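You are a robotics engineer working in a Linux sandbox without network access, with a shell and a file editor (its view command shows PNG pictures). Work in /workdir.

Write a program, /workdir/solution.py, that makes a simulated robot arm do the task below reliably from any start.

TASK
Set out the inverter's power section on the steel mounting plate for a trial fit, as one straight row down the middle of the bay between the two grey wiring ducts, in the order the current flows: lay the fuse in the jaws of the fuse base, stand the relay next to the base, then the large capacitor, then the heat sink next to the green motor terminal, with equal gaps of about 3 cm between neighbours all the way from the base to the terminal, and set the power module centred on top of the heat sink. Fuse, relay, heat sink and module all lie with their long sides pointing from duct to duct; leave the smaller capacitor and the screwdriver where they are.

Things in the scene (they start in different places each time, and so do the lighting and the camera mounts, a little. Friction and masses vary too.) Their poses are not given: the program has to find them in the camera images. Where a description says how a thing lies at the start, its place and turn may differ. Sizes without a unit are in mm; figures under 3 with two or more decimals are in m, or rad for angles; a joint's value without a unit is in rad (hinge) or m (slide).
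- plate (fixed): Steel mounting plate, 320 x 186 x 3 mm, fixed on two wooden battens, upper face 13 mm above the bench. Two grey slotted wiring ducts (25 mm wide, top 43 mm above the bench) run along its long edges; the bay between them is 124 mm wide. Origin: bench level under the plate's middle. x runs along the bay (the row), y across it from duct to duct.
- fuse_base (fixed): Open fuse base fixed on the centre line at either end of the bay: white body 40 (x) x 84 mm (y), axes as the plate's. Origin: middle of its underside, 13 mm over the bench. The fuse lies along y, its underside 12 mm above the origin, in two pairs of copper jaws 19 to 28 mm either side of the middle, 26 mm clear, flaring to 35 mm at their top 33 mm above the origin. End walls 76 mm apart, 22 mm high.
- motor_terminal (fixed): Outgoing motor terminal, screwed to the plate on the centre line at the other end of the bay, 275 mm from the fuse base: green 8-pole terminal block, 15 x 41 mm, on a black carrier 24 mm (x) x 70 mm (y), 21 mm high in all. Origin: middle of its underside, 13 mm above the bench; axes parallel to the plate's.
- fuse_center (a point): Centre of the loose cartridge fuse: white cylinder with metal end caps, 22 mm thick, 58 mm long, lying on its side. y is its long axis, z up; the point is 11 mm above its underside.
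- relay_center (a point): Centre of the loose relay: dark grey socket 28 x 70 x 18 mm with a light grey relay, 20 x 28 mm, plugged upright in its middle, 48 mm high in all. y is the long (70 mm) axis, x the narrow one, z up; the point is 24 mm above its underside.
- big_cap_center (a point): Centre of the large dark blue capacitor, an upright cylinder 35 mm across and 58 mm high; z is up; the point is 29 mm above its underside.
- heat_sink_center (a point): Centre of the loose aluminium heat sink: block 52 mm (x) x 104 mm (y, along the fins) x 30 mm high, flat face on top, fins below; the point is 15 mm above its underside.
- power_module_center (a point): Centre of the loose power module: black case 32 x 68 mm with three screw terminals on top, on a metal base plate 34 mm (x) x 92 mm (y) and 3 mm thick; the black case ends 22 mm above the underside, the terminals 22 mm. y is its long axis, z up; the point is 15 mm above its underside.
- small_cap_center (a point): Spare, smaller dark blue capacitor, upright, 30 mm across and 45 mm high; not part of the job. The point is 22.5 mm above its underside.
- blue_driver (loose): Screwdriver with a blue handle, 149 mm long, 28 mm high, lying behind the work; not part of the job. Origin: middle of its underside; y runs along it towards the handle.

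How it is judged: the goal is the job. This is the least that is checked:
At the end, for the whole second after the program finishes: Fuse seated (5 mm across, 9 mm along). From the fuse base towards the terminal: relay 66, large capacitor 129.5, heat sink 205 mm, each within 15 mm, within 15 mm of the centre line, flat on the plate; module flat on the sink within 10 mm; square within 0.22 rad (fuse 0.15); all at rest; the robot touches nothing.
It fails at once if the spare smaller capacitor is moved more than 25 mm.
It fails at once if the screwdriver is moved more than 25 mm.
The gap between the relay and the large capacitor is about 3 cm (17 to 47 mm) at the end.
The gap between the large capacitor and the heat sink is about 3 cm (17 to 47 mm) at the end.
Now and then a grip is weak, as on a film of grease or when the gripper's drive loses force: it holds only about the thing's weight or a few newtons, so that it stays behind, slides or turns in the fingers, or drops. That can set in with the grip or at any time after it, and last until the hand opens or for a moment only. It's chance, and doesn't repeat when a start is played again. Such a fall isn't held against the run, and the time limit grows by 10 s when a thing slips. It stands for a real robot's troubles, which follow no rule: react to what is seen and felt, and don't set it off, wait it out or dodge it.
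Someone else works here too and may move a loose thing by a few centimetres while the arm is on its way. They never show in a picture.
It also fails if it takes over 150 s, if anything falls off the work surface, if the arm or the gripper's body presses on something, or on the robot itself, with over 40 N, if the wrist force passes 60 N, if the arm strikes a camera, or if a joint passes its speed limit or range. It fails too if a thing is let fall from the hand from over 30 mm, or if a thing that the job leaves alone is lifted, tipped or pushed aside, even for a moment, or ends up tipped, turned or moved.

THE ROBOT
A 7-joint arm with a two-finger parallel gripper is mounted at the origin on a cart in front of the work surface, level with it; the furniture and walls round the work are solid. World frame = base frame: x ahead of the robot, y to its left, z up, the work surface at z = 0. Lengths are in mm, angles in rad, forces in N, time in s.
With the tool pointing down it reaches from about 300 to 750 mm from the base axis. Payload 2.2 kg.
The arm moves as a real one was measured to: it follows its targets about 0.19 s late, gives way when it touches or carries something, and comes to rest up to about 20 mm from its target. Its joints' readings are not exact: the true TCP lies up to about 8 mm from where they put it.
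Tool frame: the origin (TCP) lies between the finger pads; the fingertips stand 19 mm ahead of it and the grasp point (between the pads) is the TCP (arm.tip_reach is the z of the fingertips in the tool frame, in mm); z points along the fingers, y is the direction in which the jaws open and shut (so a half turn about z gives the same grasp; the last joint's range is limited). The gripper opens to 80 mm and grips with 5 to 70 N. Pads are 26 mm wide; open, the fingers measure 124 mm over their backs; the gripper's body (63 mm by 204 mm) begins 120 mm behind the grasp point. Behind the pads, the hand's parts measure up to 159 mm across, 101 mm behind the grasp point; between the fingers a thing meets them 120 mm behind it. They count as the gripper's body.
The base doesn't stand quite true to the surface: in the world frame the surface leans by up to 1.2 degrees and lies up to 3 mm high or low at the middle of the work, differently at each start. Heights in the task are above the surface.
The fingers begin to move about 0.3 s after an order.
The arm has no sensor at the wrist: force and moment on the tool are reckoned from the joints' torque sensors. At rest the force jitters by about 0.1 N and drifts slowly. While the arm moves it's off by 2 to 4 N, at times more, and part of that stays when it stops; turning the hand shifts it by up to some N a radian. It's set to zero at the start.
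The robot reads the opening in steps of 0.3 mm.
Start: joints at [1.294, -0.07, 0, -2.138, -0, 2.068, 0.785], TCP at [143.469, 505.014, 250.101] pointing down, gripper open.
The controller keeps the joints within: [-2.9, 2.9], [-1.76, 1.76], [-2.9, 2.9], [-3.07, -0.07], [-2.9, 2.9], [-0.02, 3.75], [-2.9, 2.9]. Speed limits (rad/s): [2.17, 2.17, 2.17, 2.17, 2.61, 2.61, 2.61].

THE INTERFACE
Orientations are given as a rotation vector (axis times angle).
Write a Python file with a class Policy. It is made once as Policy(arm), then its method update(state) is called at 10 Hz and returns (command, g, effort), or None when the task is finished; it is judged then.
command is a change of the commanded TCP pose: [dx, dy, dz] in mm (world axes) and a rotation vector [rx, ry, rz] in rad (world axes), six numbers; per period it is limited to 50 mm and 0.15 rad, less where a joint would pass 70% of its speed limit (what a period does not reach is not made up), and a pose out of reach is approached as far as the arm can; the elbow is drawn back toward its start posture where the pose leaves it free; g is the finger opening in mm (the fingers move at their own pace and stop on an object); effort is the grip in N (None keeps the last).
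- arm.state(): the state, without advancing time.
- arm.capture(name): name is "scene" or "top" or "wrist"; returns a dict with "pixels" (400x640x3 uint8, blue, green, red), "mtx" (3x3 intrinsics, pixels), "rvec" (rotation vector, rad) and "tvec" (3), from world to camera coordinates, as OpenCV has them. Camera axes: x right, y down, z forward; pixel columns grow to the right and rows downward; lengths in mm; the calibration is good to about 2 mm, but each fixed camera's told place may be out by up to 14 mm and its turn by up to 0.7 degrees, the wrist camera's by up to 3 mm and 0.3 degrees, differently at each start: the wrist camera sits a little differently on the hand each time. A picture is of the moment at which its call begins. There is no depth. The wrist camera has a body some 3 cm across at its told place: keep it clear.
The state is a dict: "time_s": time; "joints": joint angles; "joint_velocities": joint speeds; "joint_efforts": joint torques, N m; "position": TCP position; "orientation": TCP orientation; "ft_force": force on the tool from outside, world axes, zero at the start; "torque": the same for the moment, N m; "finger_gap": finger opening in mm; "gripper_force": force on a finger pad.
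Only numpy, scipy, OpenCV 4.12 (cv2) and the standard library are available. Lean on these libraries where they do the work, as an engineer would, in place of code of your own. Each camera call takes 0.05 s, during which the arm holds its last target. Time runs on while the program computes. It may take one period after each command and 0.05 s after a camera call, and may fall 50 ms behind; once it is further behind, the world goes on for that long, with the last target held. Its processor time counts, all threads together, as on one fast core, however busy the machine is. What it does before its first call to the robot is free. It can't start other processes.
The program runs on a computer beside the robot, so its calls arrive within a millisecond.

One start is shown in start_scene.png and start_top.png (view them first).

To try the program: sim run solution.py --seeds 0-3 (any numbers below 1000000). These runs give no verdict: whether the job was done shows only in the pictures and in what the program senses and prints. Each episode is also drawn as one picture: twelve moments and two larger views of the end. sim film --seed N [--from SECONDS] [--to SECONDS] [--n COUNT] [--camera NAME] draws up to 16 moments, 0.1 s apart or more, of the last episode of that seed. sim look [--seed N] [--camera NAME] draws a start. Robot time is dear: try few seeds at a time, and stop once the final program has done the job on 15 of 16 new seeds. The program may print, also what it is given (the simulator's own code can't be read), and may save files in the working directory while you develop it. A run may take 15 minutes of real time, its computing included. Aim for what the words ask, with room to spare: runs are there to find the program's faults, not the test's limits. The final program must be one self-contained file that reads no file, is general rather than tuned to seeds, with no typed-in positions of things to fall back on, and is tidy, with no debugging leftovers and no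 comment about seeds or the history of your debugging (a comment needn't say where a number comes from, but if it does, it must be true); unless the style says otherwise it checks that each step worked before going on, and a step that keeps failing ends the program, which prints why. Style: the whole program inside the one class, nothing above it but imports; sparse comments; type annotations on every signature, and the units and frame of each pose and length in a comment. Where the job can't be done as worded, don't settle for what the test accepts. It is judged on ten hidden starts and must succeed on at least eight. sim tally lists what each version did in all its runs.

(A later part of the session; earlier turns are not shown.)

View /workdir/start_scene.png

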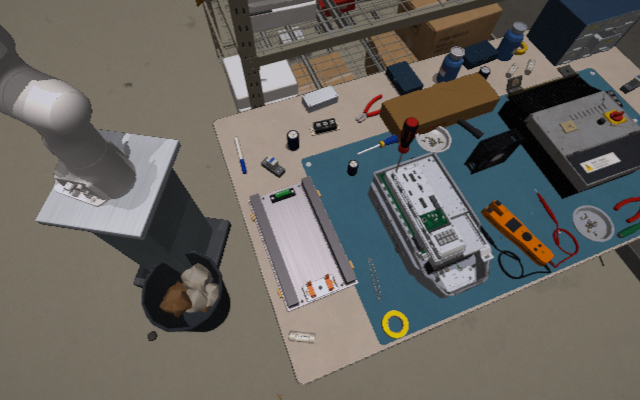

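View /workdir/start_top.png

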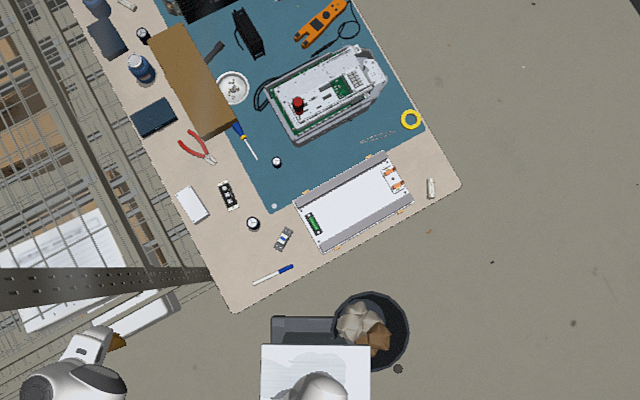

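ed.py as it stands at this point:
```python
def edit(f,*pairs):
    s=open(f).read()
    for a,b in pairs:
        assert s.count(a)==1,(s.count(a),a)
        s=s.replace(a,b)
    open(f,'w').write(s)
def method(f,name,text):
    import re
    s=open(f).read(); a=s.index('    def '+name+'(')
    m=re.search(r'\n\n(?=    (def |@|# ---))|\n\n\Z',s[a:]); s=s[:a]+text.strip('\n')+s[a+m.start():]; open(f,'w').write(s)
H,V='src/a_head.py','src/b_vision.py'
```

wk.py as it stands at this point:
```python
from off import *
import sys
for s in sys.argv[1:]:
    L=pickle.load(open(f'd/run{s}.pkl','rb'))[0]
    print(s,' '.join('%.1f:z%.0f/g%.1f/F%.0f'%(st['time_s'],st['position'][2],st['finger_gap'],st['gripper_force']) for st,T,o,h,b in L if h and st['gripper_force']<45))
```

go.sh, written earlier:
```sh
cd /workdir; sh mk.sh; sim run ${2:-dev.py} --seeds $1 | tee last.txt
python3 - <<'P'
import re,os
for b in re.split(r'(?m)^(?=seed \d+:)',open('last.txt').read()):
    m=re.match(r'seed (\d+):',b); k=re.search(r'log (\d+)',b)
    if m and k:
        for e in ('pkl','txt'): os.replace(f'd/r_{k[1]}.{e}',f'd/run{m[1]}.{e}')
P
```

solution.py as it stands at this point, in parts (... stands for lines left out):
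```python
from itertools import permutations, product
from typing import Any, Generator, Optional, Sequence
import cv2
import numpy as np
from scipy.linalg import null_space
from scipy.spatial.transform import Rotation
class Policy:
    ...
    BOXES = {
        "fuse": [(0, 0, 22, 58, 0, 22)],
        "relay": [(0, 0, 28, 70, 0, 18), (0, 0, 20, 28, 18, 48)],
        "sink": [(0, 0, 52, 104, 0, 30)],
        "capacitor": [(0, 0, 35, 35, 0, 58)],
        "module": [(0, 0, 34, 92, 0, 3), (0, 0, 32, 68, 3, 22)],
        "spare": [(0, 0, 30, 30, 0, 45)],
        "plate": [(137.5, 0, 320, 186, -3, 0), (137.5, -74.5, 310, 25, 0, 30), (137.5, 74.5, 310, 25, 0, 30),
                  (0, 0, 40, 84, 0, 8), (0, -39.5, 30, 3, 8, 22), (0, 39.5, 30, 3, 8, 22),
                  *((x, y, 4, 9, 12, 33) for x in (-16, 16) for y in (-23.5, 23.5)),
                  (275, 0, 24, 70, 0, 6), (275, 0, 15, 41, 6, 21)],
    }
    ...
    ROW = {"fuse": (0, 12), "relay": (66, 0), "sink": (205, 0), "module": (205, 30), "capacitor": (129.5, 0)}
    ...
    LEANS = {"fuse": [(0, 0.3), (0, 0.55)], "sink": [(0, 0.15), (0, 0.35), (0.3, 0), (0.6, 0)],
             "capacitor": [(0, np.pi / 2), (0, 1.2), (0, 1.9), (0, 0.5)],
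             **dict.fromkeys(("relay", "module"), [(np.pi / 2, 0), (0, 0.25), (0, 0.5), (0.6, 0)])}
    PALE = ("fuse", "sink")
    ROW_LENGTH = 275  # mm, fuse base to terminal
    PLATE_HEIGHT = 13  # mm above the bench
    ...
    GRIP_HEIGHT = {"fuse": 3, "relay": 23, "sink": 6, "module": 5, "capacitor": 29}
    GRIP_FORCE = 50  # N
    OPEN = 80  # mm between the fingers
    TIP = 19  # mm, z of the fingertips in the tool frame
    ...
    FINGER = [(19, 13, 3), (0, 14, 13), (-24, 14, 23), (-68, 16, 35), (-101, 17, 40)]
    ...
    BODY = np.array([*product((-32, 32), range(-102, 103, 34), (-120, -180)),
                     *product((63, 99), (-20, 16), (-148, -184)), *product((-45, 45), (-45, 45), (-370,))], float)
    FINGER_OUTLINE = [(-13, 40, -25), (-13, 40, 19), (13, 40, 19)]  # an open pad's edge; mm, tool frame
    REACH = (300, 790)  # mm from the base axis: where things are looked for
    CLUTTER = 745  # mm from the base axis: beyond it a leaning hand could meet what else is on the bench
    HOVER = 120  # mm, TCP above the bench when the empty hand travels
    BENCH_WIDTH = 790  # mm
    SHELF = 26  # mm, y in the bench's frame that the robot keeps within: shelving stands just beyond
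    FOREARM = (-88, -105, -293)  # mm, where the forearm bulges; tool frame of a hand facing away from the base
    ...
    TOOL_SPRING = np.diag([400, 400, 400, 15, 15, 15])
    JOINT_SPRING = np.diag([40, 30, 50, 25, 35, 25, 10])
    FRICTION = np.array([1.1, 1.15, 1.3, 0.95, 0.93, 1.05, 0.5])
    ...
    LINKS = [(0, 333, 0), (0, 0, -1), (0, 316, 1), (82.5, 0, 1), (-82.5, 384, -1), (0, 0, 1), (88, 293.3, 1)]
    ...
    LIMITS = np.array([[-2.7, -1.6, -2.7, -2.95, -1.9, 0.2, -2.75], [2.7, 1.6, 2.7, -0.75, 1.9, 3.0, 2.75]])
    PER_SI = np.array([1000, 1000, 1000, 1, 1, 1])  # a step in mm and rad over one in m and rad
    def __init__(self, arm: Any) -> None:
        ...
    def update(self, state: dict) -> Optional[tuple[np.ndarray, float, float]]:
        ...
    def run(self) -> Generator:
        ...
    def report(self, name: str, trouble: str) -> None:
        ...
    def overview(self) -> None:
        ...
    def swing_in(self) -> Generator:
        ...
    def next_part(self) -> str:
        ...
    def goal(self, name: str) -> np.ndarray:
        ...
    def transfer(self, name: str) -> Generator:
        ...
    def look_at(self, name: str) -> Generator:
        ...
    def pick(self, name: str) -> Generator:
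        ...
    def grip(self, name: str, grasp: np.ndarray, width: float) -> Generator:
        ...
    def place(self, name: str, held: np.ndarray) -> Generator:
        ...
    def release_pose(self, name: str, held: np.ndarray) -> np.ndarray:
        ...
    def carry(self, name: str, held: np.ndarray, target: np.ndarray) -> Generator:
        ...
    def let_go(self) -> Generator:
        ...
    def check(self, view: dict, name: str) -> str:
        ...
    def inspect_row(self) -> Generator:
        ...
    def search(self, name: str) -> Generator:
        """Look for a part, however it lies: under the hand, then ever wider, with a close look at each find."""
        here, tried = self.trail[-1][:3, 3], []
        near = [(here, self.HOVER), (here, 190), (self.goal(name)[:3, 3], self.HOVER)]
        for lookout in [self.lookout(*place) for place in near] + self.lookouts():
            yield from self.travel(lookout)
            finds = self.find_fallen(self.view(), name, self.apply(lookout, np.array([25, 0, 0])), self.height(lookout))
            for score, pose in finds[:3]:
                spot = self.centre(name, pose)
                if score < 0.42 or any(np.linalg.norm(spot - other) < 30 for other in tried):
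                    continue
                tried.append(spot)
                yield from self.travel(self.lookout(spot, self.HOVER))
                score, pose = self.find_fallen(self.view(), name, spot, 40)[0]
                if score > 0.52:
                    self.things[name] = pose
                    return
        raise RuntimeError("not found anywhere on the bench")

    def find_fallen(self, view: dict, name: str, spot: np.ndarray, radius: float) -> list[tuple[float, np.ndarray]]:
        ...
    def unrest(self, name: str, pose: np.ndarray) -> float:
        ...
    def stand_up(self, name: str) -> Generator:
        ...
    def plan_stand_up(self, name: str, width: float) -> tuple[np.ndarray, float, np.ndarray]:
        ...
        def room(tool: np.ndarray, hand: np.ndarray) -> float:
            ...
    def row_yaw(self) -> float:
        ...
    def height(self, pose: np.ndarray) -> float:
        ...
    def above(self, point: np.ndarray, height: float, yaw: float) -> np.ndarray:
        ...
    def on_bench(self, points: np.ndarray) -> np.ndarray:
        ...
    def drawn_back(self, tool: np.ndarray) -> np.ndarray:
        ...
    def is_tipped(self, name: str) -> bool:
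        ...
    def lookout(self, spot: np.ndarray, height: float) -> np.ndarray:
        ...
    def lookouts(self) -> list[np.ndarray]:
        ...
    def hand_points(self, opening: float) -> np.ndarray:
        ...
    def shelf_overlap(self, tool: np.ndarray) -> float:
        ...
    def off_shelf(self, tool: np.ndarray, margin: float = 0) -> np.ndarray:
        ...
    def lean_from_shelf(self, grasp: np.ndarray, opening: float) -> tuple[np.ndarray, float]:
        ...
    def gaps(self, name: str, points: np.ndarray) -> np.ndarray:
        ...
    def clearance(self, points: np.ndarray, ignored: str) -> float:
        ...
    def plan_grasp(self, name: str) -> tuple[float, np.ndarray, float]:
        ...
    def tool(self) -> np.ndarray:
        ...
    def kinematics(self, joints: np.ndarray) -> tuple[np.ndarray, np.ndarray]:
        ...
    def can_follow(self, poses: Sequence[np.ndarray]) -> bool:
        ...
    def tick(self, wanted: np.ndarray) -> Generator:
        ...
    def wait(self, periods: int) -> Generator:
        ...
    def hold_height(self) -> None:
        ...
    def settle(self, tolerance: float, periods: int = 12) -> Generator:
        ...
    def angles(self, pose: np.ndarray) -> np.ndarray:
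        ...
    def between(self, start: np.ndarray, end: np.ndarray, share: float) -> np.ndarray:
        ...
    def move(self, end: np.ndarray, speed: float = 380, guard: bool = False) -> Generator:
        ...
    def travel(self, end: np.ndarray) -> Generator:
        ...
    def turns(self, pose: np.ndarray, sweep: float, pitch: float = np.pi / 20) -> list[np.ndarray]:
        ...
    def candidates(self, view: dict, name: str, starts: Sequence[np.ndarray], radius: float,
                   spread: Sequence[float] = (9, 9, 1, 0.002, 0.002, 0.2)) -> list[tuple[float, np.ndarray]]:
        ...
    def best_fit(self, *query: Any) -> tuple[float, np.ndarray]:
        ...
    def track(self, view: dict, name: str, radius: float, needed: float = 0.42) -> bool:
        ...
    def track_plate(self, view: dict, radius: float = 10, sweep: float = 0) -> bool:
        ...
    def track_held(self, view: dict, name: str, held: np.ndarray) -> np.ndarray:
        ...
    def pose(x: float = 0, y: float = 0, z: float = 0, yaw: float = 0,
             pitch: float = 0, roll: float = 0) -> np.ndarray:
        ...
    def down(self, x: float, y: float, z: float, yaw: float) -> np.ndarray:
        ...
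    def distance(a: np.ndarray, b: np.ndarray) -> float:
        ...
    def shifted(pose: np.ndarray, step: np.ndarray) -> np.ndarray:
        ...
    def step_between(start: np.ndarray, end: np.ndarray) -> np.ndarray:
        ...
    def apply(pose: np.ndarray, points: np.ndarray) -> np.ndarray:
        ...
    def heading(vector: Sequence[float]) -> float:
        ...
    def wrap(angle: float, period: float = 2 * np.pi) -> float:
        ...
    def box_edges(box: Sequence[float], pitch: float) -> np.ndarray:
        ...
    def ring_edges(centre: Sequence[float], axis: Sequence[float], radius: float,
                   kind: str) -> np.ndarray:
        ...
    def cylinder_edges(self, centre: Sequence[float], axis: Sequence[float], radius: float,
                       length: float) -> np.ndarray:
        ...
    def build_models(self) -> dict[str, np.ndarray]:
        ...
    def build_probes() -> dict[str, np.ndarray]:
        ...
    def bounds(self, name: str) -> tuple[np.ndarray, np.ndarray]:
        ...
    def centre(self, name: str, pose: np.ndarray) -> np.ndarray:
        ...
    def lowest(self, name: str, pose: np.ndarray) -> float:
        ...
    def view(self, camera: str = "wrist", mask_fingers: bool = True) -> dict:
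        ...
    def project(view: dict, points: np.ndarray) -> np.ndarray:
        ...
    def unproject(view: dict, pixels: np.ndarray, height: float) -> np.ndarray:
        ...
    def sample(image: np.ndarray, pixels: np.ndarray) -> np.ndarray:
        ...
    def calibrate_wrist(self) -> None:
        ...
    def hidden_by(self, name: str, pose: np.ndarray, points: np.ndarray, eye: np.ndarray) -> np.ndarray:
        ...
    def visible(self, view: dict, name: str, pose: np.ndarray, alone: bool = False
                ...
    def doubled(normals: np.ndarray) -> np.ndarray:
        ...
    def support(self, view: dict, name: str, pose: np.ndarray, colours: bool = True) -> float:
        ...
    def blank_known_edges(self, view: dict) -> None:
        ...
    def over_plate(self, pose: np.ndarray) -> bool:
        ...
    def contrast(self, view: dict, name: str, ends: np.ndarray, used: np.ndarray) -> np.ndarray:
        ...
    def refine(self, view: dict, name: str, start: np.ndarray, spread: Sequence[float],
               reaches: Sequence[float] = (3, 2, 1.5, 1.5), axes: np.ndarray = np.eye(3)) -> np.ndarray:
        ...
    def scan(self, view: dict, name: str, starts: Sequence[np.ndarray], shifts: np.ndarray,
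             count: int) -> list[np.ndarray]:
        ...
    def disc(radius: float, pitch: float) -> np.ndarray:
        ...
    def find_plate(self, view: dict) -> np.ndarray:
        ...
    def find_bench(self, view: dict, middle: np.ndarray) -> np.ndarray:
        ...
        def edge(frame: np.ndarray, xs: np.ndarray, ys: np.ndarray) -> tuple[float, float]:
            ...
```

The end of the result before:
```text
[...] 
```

```bash
cd /workdir && export OMP_NUM_THREADS=1 && grep -n "score > 0.52\|def lookout\|rises" src/a_head.py; python3 - <<'E'
from ed import *
edit(H,("if score > 0.52:","if score > (0.52 if name in self.PALE else 0.58):"))
E
time sh go.sh 2,100,101,102; python3 wk.py 2 100 101 102
```

```text
355:                if score > 0.52:
493:    def lookout(self, spot: np.ndarray, height: float) -> np.ndarray:
498:    def lookouts(self) -> list[np.ndarray]:
547:        rises = (0,) if pose[2, 2] > 0.98 or name == "fuse" else (0, 5, 10)
558:            for turn, rise in product(turns, rises):
seed 2: ran (76.44 s, 2.14 s of it while the program computed)
  peaks (forces smoothed over 0.04 s; joint_speed as a share of its limit): {'wrist_N': 10.25, 'joint_speed': 0.44}; upsets: ['relay was moved 19 mm at 5.9 s']
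  printed:
    log 457506
    Off the goal, along and across the row: fuse -0.6 -1.4 mm +0.12 rad, relay -0.4 -2.2 mm +0.00 rad, sink +0.8 +0.0 mm +0.00 rad, module -1.6 +1.4 mm +0.00 rad, capacitor -1.1 -0.9 mm +0.00 rad
    Done: all five parts are seen in place.
    log 457506
seed 100: stopped at 160.01 s: out of time (160.01 s, 34.2 s of it while the program computed)
  peaks (forces smoothed over 0.04 s; joint_speed as a share of its limit): {'wrist_N': 8.83, 'joint_speed': 0.52}
  printed:
    log 222342
    61 s, module: caught on something above its place.
    65 s, module: caught on something above its place.
    86 s, out of place: fuse.
    Off the goal, along and across the row: fuse +11.6 +1.1 mm -0.28 rad, relay -0.2 +1.4 mm +0.01 rad, sink +4.6 +0.3 mm -0.00 rad, module -0.1 -3.8 mm -0.00 rad, capacitor -0.0 -0.5 mm +0.00 rad
    109 s, fuse: not found anywhere on the bench.
    135 s, fuse: not found anywhere on the bench.
    154 s, fuse: not found anywhere on the bench.
seed 101: ran (77.68 s, 2.27 s of it while the program computed)
  peaks (forces smoothed over 0.04 s; joint_speed as a share of its limit): {'wrist_N': 8.44, 'joint_speed': 0.52}
  printed:
    log 35328
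    Off the goal, along and across the row: fuse -2.4 -2.3 mm +0.06 rad, relay -0.8 -0.9 mm +0.01 rad, sink -0.9 -1.9 mm -0.00 rad, module +0.0 +0.2 mm -0.00 rad, capacitor -0.1 -1.0 mm +0.00 rad
    Done: all five parts are seen in place.
    log 35328
seed 102: stopped at 150.01 s: out of time (150.01 s, 30.38 s of it while the program computed)
  peaks (forces smoothed over 0.04 s; joint_speed as a share of its limit): {'wrist_N': 9.29, 'joint_speed': 0.47}; upsets: ['relay was moved 26 mm at 4.9 s']
  printed:
    log 656873
    104 s, out of place: fuse.
    Off the goal, along and across the row: fuse +5.7 +10.3 mm +0.28 rad, relay +0.1 -2.1 mm +0.01 rad, sink -0.1 +0.9 mm +0.00 rad, module -0.7 -1.8 mm +0.01 rad, capacitor +0.5 +1.1 mm +0.00 rad
    128 s, out of place: fuse.
    Off the goal, along and across the row: fuse -8.4 -11.0 mm +0.32 rad, relay +0.1 -1.8 mm +0.00 rad, sink -1.1 +1.0 mm +0.01 rad, module +0.4 -1.8 mm -0.00 rad, capacitor +0.7 +1.0 mm +0.00 rad
    145 s, fuse: not found anywhere on the bench.
seed 2 drawn, picture: /workdir/pics/film_18_2.png
seed 100 drawn, picture: /workdir/pics/film_18_100.png
seed 101 drawn, picture: /workdir/pics/film_18_101.png
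seed 102 drawn, picture: /workdir/pics/film_18_102.png
4 run
2 
100 60.0:z80/g28.7/F38 60.1:z80/g30.5/F13 60.2:z80/g30.5/F13 60.3:z80/g30.5/F13 60.4:z80/g30.5/F13 60.5:z79/g30.7/F13
101 
102 

real	3m31.404s
user	0m0.056s
sys	0m0.030s
```

```bash
cd /workdir && export OMP_NUM_THREADS=1 && grep -h "fit fuse 14" d/run2.txt d/run100.txt d/run101.txt d/run102.txt; awk '$1>57 && $1<72' d/run100.txt | cut -c1-170; grep -n "GRIP\|LETGO" d/run102.txt; awk '$1<60' d/run102.txt | cut -c1-130 | head -70
```

View /workdir/pics/film_18_100.png

```text
20.4 v8 fit fuse 14 0.58 [603.1, -174.3, 25.3] [1.989, 0.003, -0.003] d [0.1, 1.5, -0.1] h 24.9
75.0 v33 fit fuse 14 0.36 [605.3, -176.9, 25.9] [2.104, 0.001, -0.003] d [1.5, 0.0, -0.0] h 25.0
20.5 v8 fit fuse 14 0.46 [546.1, 148.7, 30.0] [-1.17, 0.015, -0.008] d [1.6, 1.0, -0.1] h 24.9
86.3 v39 fit fuse 14 0.17 [549.8, 134.3, 29.3] [-1.45, 0.001, -0.009] d [5.5, -10.2, -0.0] h 25.0
20.9 v8 fit fuse 14 0.56 [649.9, -164.9, 26.2] [2.12, 0.013, -0.021] d [2.5, 0.3, 0.0] h 25.0
76.2 v33 fit fuse 14 0.37 [652.5, -165.7, 29.4] [2.176, 0.022, -0.02] d [3.2, -0.8, 0.0] h 24.9
20.8 v8 fit fuse 14 0.46 [650.3, -127.6, 24.4] [2.047, 0.002, -0.002] d [2.6, -1.6, -0.0] h 25.0
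104.5 v44 fit fuse 14 0.21 [637.6, -126.2, 25.9] [2.321, 0.001, -0.004] d [-11.7, 0.3, 0.0] h 25.1
126.4 v55 fit fuse 14 0.48 [648.7, -127.2, 24.5] [2.047, 0.003, -0.003] d [0.9, -1.3, -0.1] h 24.9
127.8 v56 fit fuse 14 0.14 [663.0, -128.9, 26.1] [2.365, 0.003, -0.003] d [13.6, -2.4, -0.0] h 24.9
58.7 v23 held module 0.80 [-1.1, -0.5, 23.5] [1.572, -0.016, 3.13] was [-1.3, -0.4, 23.4] [1.569, -0.016, 3.13]
58.7 v23 plate True 0.64 [543.7, 144.8, 15.7] [-1.17, 0.011, -0.011]
59.4 v24 held module 0.78 [-1.1, -0.5, 23.6] [1.572, -0.014, 3.13] was [-1.1, -0.5, 23.5] [1.572, -0.016, 3.13]
59.4 v24 plate True 0.64 [543.3, 145.1, 15.2] [-1.169, 0.01, -0.01]
61.0 v25 held module 0.82 [-0.9, -0.5, 23.6] [1.572, -0.019, 3.127] was [-1.1, -0.5, 23.6] [1.572, -0.014, 3.13]
61.7 v26 held module 0.80 [-0.7, -0.4, 23.6] [1.573, -0.016, 3.126] was [-0.9, -0.5, 23.6] [1.572, -0.019, 3.127]
61.7 v26 plate True 0.65 [543.5, 144.8, 15.2] [-1.17, 0.01, -0.01]
62.8 v27 held module 0.85 [-0.8, -0.5, 23.5] [1.574, -0.016, 3.125] was [-0.7, -0.4, 23.6] [1.573, -0.016, 3.126]
62.8 v27 plate True 0.65 [543.3, 144.9, 15.1] [-1.168, 0.009, -0.01]
65.1 v28 held module 0.84 [-0.9, -0.5, 23.5] [1.575, -0.016, 3.124] was [-0.8, -0.5, 23.5] [1.574, -0.016, 3.125]
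66.0 v29 held module 0.86 [-0.8, -0.5, 23.7] [1.576, -0.015, 3.125] was [-0.9, -0.5, 23.5] [1.575, -0.016, 3.124]
66.0 v29 plate True 0.65 [543.3, 145.0, 15.0] [-1.169, 0.008, -0.01]
66.5 v30 held module 0.80 [-0.9, -0.6, 23.7] [1.577, -0.015, 3.124] was [-0.8, -0.5, 23.7] [1.576, -0.015, 3.125]
66.5 v30 plate True 0.66 [543.3, 145.1, 15.1] [-1.169, 0.007, -0.01]
68.9 v31 held module 0.79 [-1.0, -0.6, 23.7] [1.577, -0.016, 3.124] was [-0.9, -0.6, 23.7] [1.577, -0.015, 3.124]
68.9 v31 LETGO [-2.79, 0.16, 0.0, 0.0, 0.0, 0.0] [-3.8  3.   5. ]
70.7 v32 plate True 0.68 [543.7, 144.6, 15.4] [-1.17, 0.006, -0.01]
70.7 v32 fit module 14 0.84 [621.2, -49.2, 44.1] [-1.175, 0.006, -0.009] d [-4.8, -0.8, 0.2] h 42.9
32:10.6 v4 GRIP fuse open 44 room 17.5
39:18.8 v7 LETGO [2.46, -0.05, 0.0, -0.0, -0.01, 0.0] [-1.9  0.8  6.5]
55:43.0 v17 GRIP relay open 28 room -2.2
62:52.0 v20 LETGO [-0.76, -0.39, 0.0, -0.0, 0.0, 0.0] [ 0.9 -0.2 -0.3]
69:57.8 v23 GRIP sink open 74 room 32.4
76:65.7 v26 LETGO [-4.05, 0.57, 0.0, 0.0, 0.0, 0.0] [ 1.1  0.9 -2.2]
86:80.9 v33 GRIP module open 54 room 60.0
93:87.4 v36 LETGO [1.33, 0.4, 0.0, 0.0, -0.0, 0.0] [0.8 0.8 1.6]
99:92.8 v39 GRIP capacitor open 57 room 85.1
106:101.4 v42 LETGO [-1.51, 0.28, 0.0, 0.0, -0.0, 0.0] [ 0.5  1.2 -0.1]
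124:118.4 v51 GRIP fuse open 44 room 4.4
131:124.4 v54 LETGO [-0.65, -0.48, 0.0, -0.0, 0.0, 0.0] [-0.   0.3 -0.5]
0.0 v1 fit capacitor 520 0.85 [624.5, 312.8, 0.1] [0.104, 0.0, -0.0] d [26.5, 303.9, 0.1] h 0.1
0.0 v1 fit capacitor 6 0.85 [624.6, 312.7, 0.1] [0.182, 0.0, -0.0] d [0.1, -0.1, 0.1] h 0.1
0.0 v1 fit spare 6 0.67 [628.1, 311.5, 0.1] [0.096, 0.0, -0.0] d [3.6, -1.4, -0.0] h 0.1
0.0 v1 fit capacitor 6 0.65 [679.3, 165.0, -0.1] [-0.046, -0.0, -0.0] d [0.1, 0.1, -0.1] h -0.1
0.0 v1 fit spare 6 0.78 [682.7, 167.4, -0.1] [-0.088, -0.0, 0.0] d [3.4, 2.5, -0.0] h -0.1
0.0 v1 fit capacitor 6 0.37 [406.5, 216.4, 0.0] [0.092, 0.0, -0.0] d [-2.8, 1.7, -0.0] h 0.0
0.0 v1 fit spare 6 0.36 [406.5, 222.1, 0.1] [0.13, 0.0, -0.0] d [-2.7, 7.4, 0.0] h 0.1
0.0 v1 fit capacitor 6 0.26 [423.9, 212.1, 0.0] [-0.09, -0.0, -0.0] d [-2.3, 1.3, 0.0] h 0.0
0.0 v1 fit spare 6 0.34 [428.8, 217.3, 0.0] [-0.045, 0.0, -0.0] d [2.5, 6.5, 0.0] h 0.0
0.0 v1 fit capacitor 6 0.44 [558.5, 346.9, -0.0] [0.107, -0.0, -0.0] d [0.0, -0.8, -0.0] h -0.0
0.0 v1 fit spare 6 0.18 [558.1, 353.3, 0.0] [0.071, -0.0, -0.0] d [-0.5, 5.6, 0.0] h 0.0
0.0 v1 fit capacitor 6 0.23 [442.9, 204.7, 0.0] [-0.009, 0.0, -0.0] d [-0.6, 0.0, 0.0] h -0.0
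0.0 v1 fit spare 6 0.43 [447.3, 209.1, 0.0] [-0.015, 0.0, -0.0] d [3.9, 4.4, 0.0] h -0.0
0.0 v1 fit capacitor 6 0.25 [438.4, 207.4, -0.0] [-0.023, -0.0, -0.0] d [1.9, -0.6, 0.0] h -0.0
0.0 v1 fit spare 6 0.44 [446.1, 206.3, -0.0] [-0.045, 0.0, -0.0] d [9.6, -1.7, 0.0] h -0.0
0.0 v1 fit capacitor 6 0.36 [415.1, 213.5, 0.0] [0.003, 0.0, -0.0] d [-0.4, 0.3, -0.0] h 0.0
0.0 v1 fit spare 6 0.36 [407.4, 221.8, 0.0] [-0.002, 0.0, -0.0] d [-8.1, 8.6, 0.0] h 0.0
0.0 v1 fit module 520 0.60 [554.0, 329.2, 0.0] [-0.243, -0.0, 0.0] d [-44.0, 320.3, 0.0] h 0.0
0.0 v1 fit relay 520 0.33 [660.8, -114.5, 0.0] [-0.809, -0.0, 0.0] d [62.7, -123.4, 0.0] h 0.0
0.0 v1 fit sink 520 0.73 [453.0, 315.4, -0.1] [-0.774, 0.0, 0.0] d [-145.1, 306.4, -0.1] h -0.1
0.0 v1 fit fuse 520 0.55 [599.7, -231.7, -0.0] [1.403, -0.0, -0.0] d [1.7, -240.7, -0.0] h -0.0
5.2 v2 plate True 0.79 [652.0, -122.2, 16.2] [2.043, 0.001, -0.003]
5.2 v2 fit capacitor 12 0.94 [616.1, 301.1, 3.9] [0.11, -0.003, -0.001] d [2.3, -3.1, 0.6] h 0.7
5.2 v2 fit fuse 12 0.00 [590.9, -252.1, 3.0] [1.253, -0.001, -0.003] d [-2.0, -11.7, 0.0] h -0.0
5.2 v2 fit module 12 0.16 [552.4, 325.5, 3.0] [-0.084, -0.003, 0.001] d [9.2, 5.3, 0.0] h 0.0
5.2 v2 fit sink 12 0.87 [446.2, 303.7, 1.9] [-0.775, -0.003, 0.003] d [3.9, -1.9, -0.7] h -0.8
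5.2 v2 fit spare 12 0.93 [679.4, 157.1, 2.9] [-0.212, -0.004, 0.001] d [6.4, -2.2, -0.4] h -0.5
7.8 v3 fit fuse 12 0.68 [587.7, -243.0, 1.9] [1.394, -0.001, -0.003] d [-5.2, -2.6, -1.2] h -1.2
7.8 v3 fit fuse 70 0.68 [587.6, -243.4, 2.2] [1.426, -0.001, -0.004] d [-5.2, -3.0, -0.8] h -0.8
9.4 v4 fit fuse 12 0.67 [587.3, -241.8, 0.0] [1.401, -0.001, -0.004] d [-0.3, 1.2, -1.8] h -3.0
9.4 v4 fit fuse 60 0.67 [587.3, -241.7, -0.2] [1.396, -0.001, -0.004] d [-0.4, 1.3, -2.1] h -3.2
10.6 v4 GRIP fuse open 44 room 17.5
12.4 v4 gripped 19.151999999999997 49.911269545555115 [-0.64, 0.62, -0.4, 0.0, 0.0, -0.0] [0.2 0.5 0. ]
14.6 v5 held fuse 0.54 [0.4, 0.1, 21.7] [-1.576, -0.005, 3.135] was [0.8, 0.6, 21.6] [-1.572, -0.003, 3.135]
14.6 v5 plate True 0.63 [648.1, -126.3, 12.8] [2.043, 0.001, -0.003]
16.0 v6 held fuse 0.53 [0.5, 0.1, 21.8] [-1.576, -0.005, 3.134] was [0.4, 0.1, 21.7] [-1.576, -0.005, 3.135]
16.0 v6 plate True 0.60 [647.9, -126.1, 12.5] [2.043, 0.002, -0.002]
18.8 v7 held fuse 0.51 [0.4, -0.1, 21.9] [-1.578, -0.006, 3.132] was [0.5, 0.1, 21.8] [-1.576, -0.005, 3.134]
18.8 v7 LETGO [2.46, -0.05, 0.0, -0.0, -0.01, 0.0] [-1.9  0.8  6.5]
20.8 v8 plate True 0.63 [647.8, -126.0, 12.4] [2.043, 0.002, -0.002]
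20.8 v8 fit fuse 14 0.46 [650.3, -127.6, 24.4] [2.047, 0.002, -0.002] d [2.6, -1.6, -0.0] h 25.0
21.9 v9 plate True 0.66 [648.0, -125.9, 13.0] [2.045, 0.002, -0.002]
24.4 v10 plate True 0.63 [649.1, -125.3, 14.2] [2.045, 0.003, -0.002]
26.0 v11 plate True 0.67 [648.5, -127.6, 13.4] [2.044, 0.003, -0.002]
28.7 v12 plate True 0.62 [648.7, -125.4, 13.9] [2.045, 0.003, -0.003]
31.2 v13 plate True 0.61 [648.0, -129.4, 12.1] [2.044, 0.002, -0.003]
35.0 v14 plate True 0.79 [652.2, -122.6, 17.4] [2.044, 0.002, -0.003]
38.7 v15 plate True 0.52 [652.2, -122.7, 14.9] [2.049, 0.002, -0.003]
40.7 v16 fit relay 12 0.77 [523.8, 332.8, 1.1] [-0.237, 0.007, 0.018] d [0.5, -0.6, -0.0] h -0.2
40.7 v16 fit capacitor 12 0.94 [615.8, 300.6, 3.0] [0.21, -0.005, 0.001] d [-0.4, -0.5, -0.9] h 1.4
40.7 v16 fit module 12 0.17 [552.5, 319.5, 3.2] [-0.222, -0.004, 0.001] d [9.3, -0.7, 0.2] h 1.8
40.7 v16 fit module 50 0.27 [515.4, 293.8, 2.7] [-0.114, -0.003, 0.001] d [-27.7, -26.4, -0.2] h 1.5
40.7 v16 fit sink 12 0.86 [445.1, 303.6, 2.1] [-0.778, -0.003, 0.003] d [-1.0, -0.1, 0.2] h 1.1
42.4 v17 fit relay 12 0.81 [523.5, 332.7, 0.3] [-0.227, 0.006, 0.017] d [-0.3, -0.1, -0.8] h -1.0
43.0 v17 GRIP relay open 28 room -2.2
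44.9 v17 gripped 18.9 51.58492315473268 [0.64, 0.2, 1.35, -0.0, -0.0, -0.0] [ 0.4 -0.1 -1.7]
48.1 v18 held relay 0.78 [0.2, 0.0, 43.3] [1.571, 0.005, -3.138] was [-0.3, -0.4, 43.3] [1.57, 0.006, -3.138]
48.1 v18 plate True 0.63 [648.7, -125.2, 13.9] [2.045, 0.002, -0.004]
49.9 v19 held relay 0.79 [0.3, 0.1, 43.3] [1.571, 0.005, -3.137] was [0.2, 0.0, 43.3] [1.571, 0.005, -3.138]
49.9 v19 plate True 0.63 [648.4, -124.8, 13.7] [2.045, 0.002, -0.004]
52.0 v20 held relay 0.79 [0.3, 0.1, 43.2] [1.571, 0.007, -3.138] was [0.3, 0.1, 43.3] [1.571, 0.005, -3.137]
52.0 v20 LETGO [-0.76, -0.39, 0.0, -0.0, 0.0, 0.0] [ 0.9 -0.2 -0.3]
54.0 v21 plate True 0.64 [648.7, -125.7, 13.8] [2.044, 0.002, -0.003]
54.0 v21 fit relay 14 0.81 [620.3, -66.4, 13.5] [2.045, 0.003, -0.003] d [1.6, 0.6, -0.1] h 12.9
56.0 v22 fit sink 12 0.86 [444.6, 303.7, 1.7] [-0.77, -0.006, 0.003] d [-0.5, 0.1, -0.4] h 2.0
56.0 v22 fit module 12 0.01 [540.9, 314.2, 3.0] [-0.24, -0.003, 0.001] d [-2.2, -6.0, 0.0] h 2.9
56.0 v22 fit module 50 0.20 [572.5, 297.2, 3.0] [-1.475, -0.003, 0.001] d [29.4, -23.0, 0.1] h 2.8
57.3 v23 fit sink 12 0.85 [444.1, 304.4, 2.3] [-0.772, -0.008, 0.004] d [-0.6, 0.6, 0.6] h 2.6
57.8 v23 GRIP sink open 74 room 32.4
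59.6 v23 gripped 51.156 48.6122030073966 [1.0, -0.05, -0.56, -0.0, -0.0, -0.0] [ 0.5  1.8 -1.7]
```

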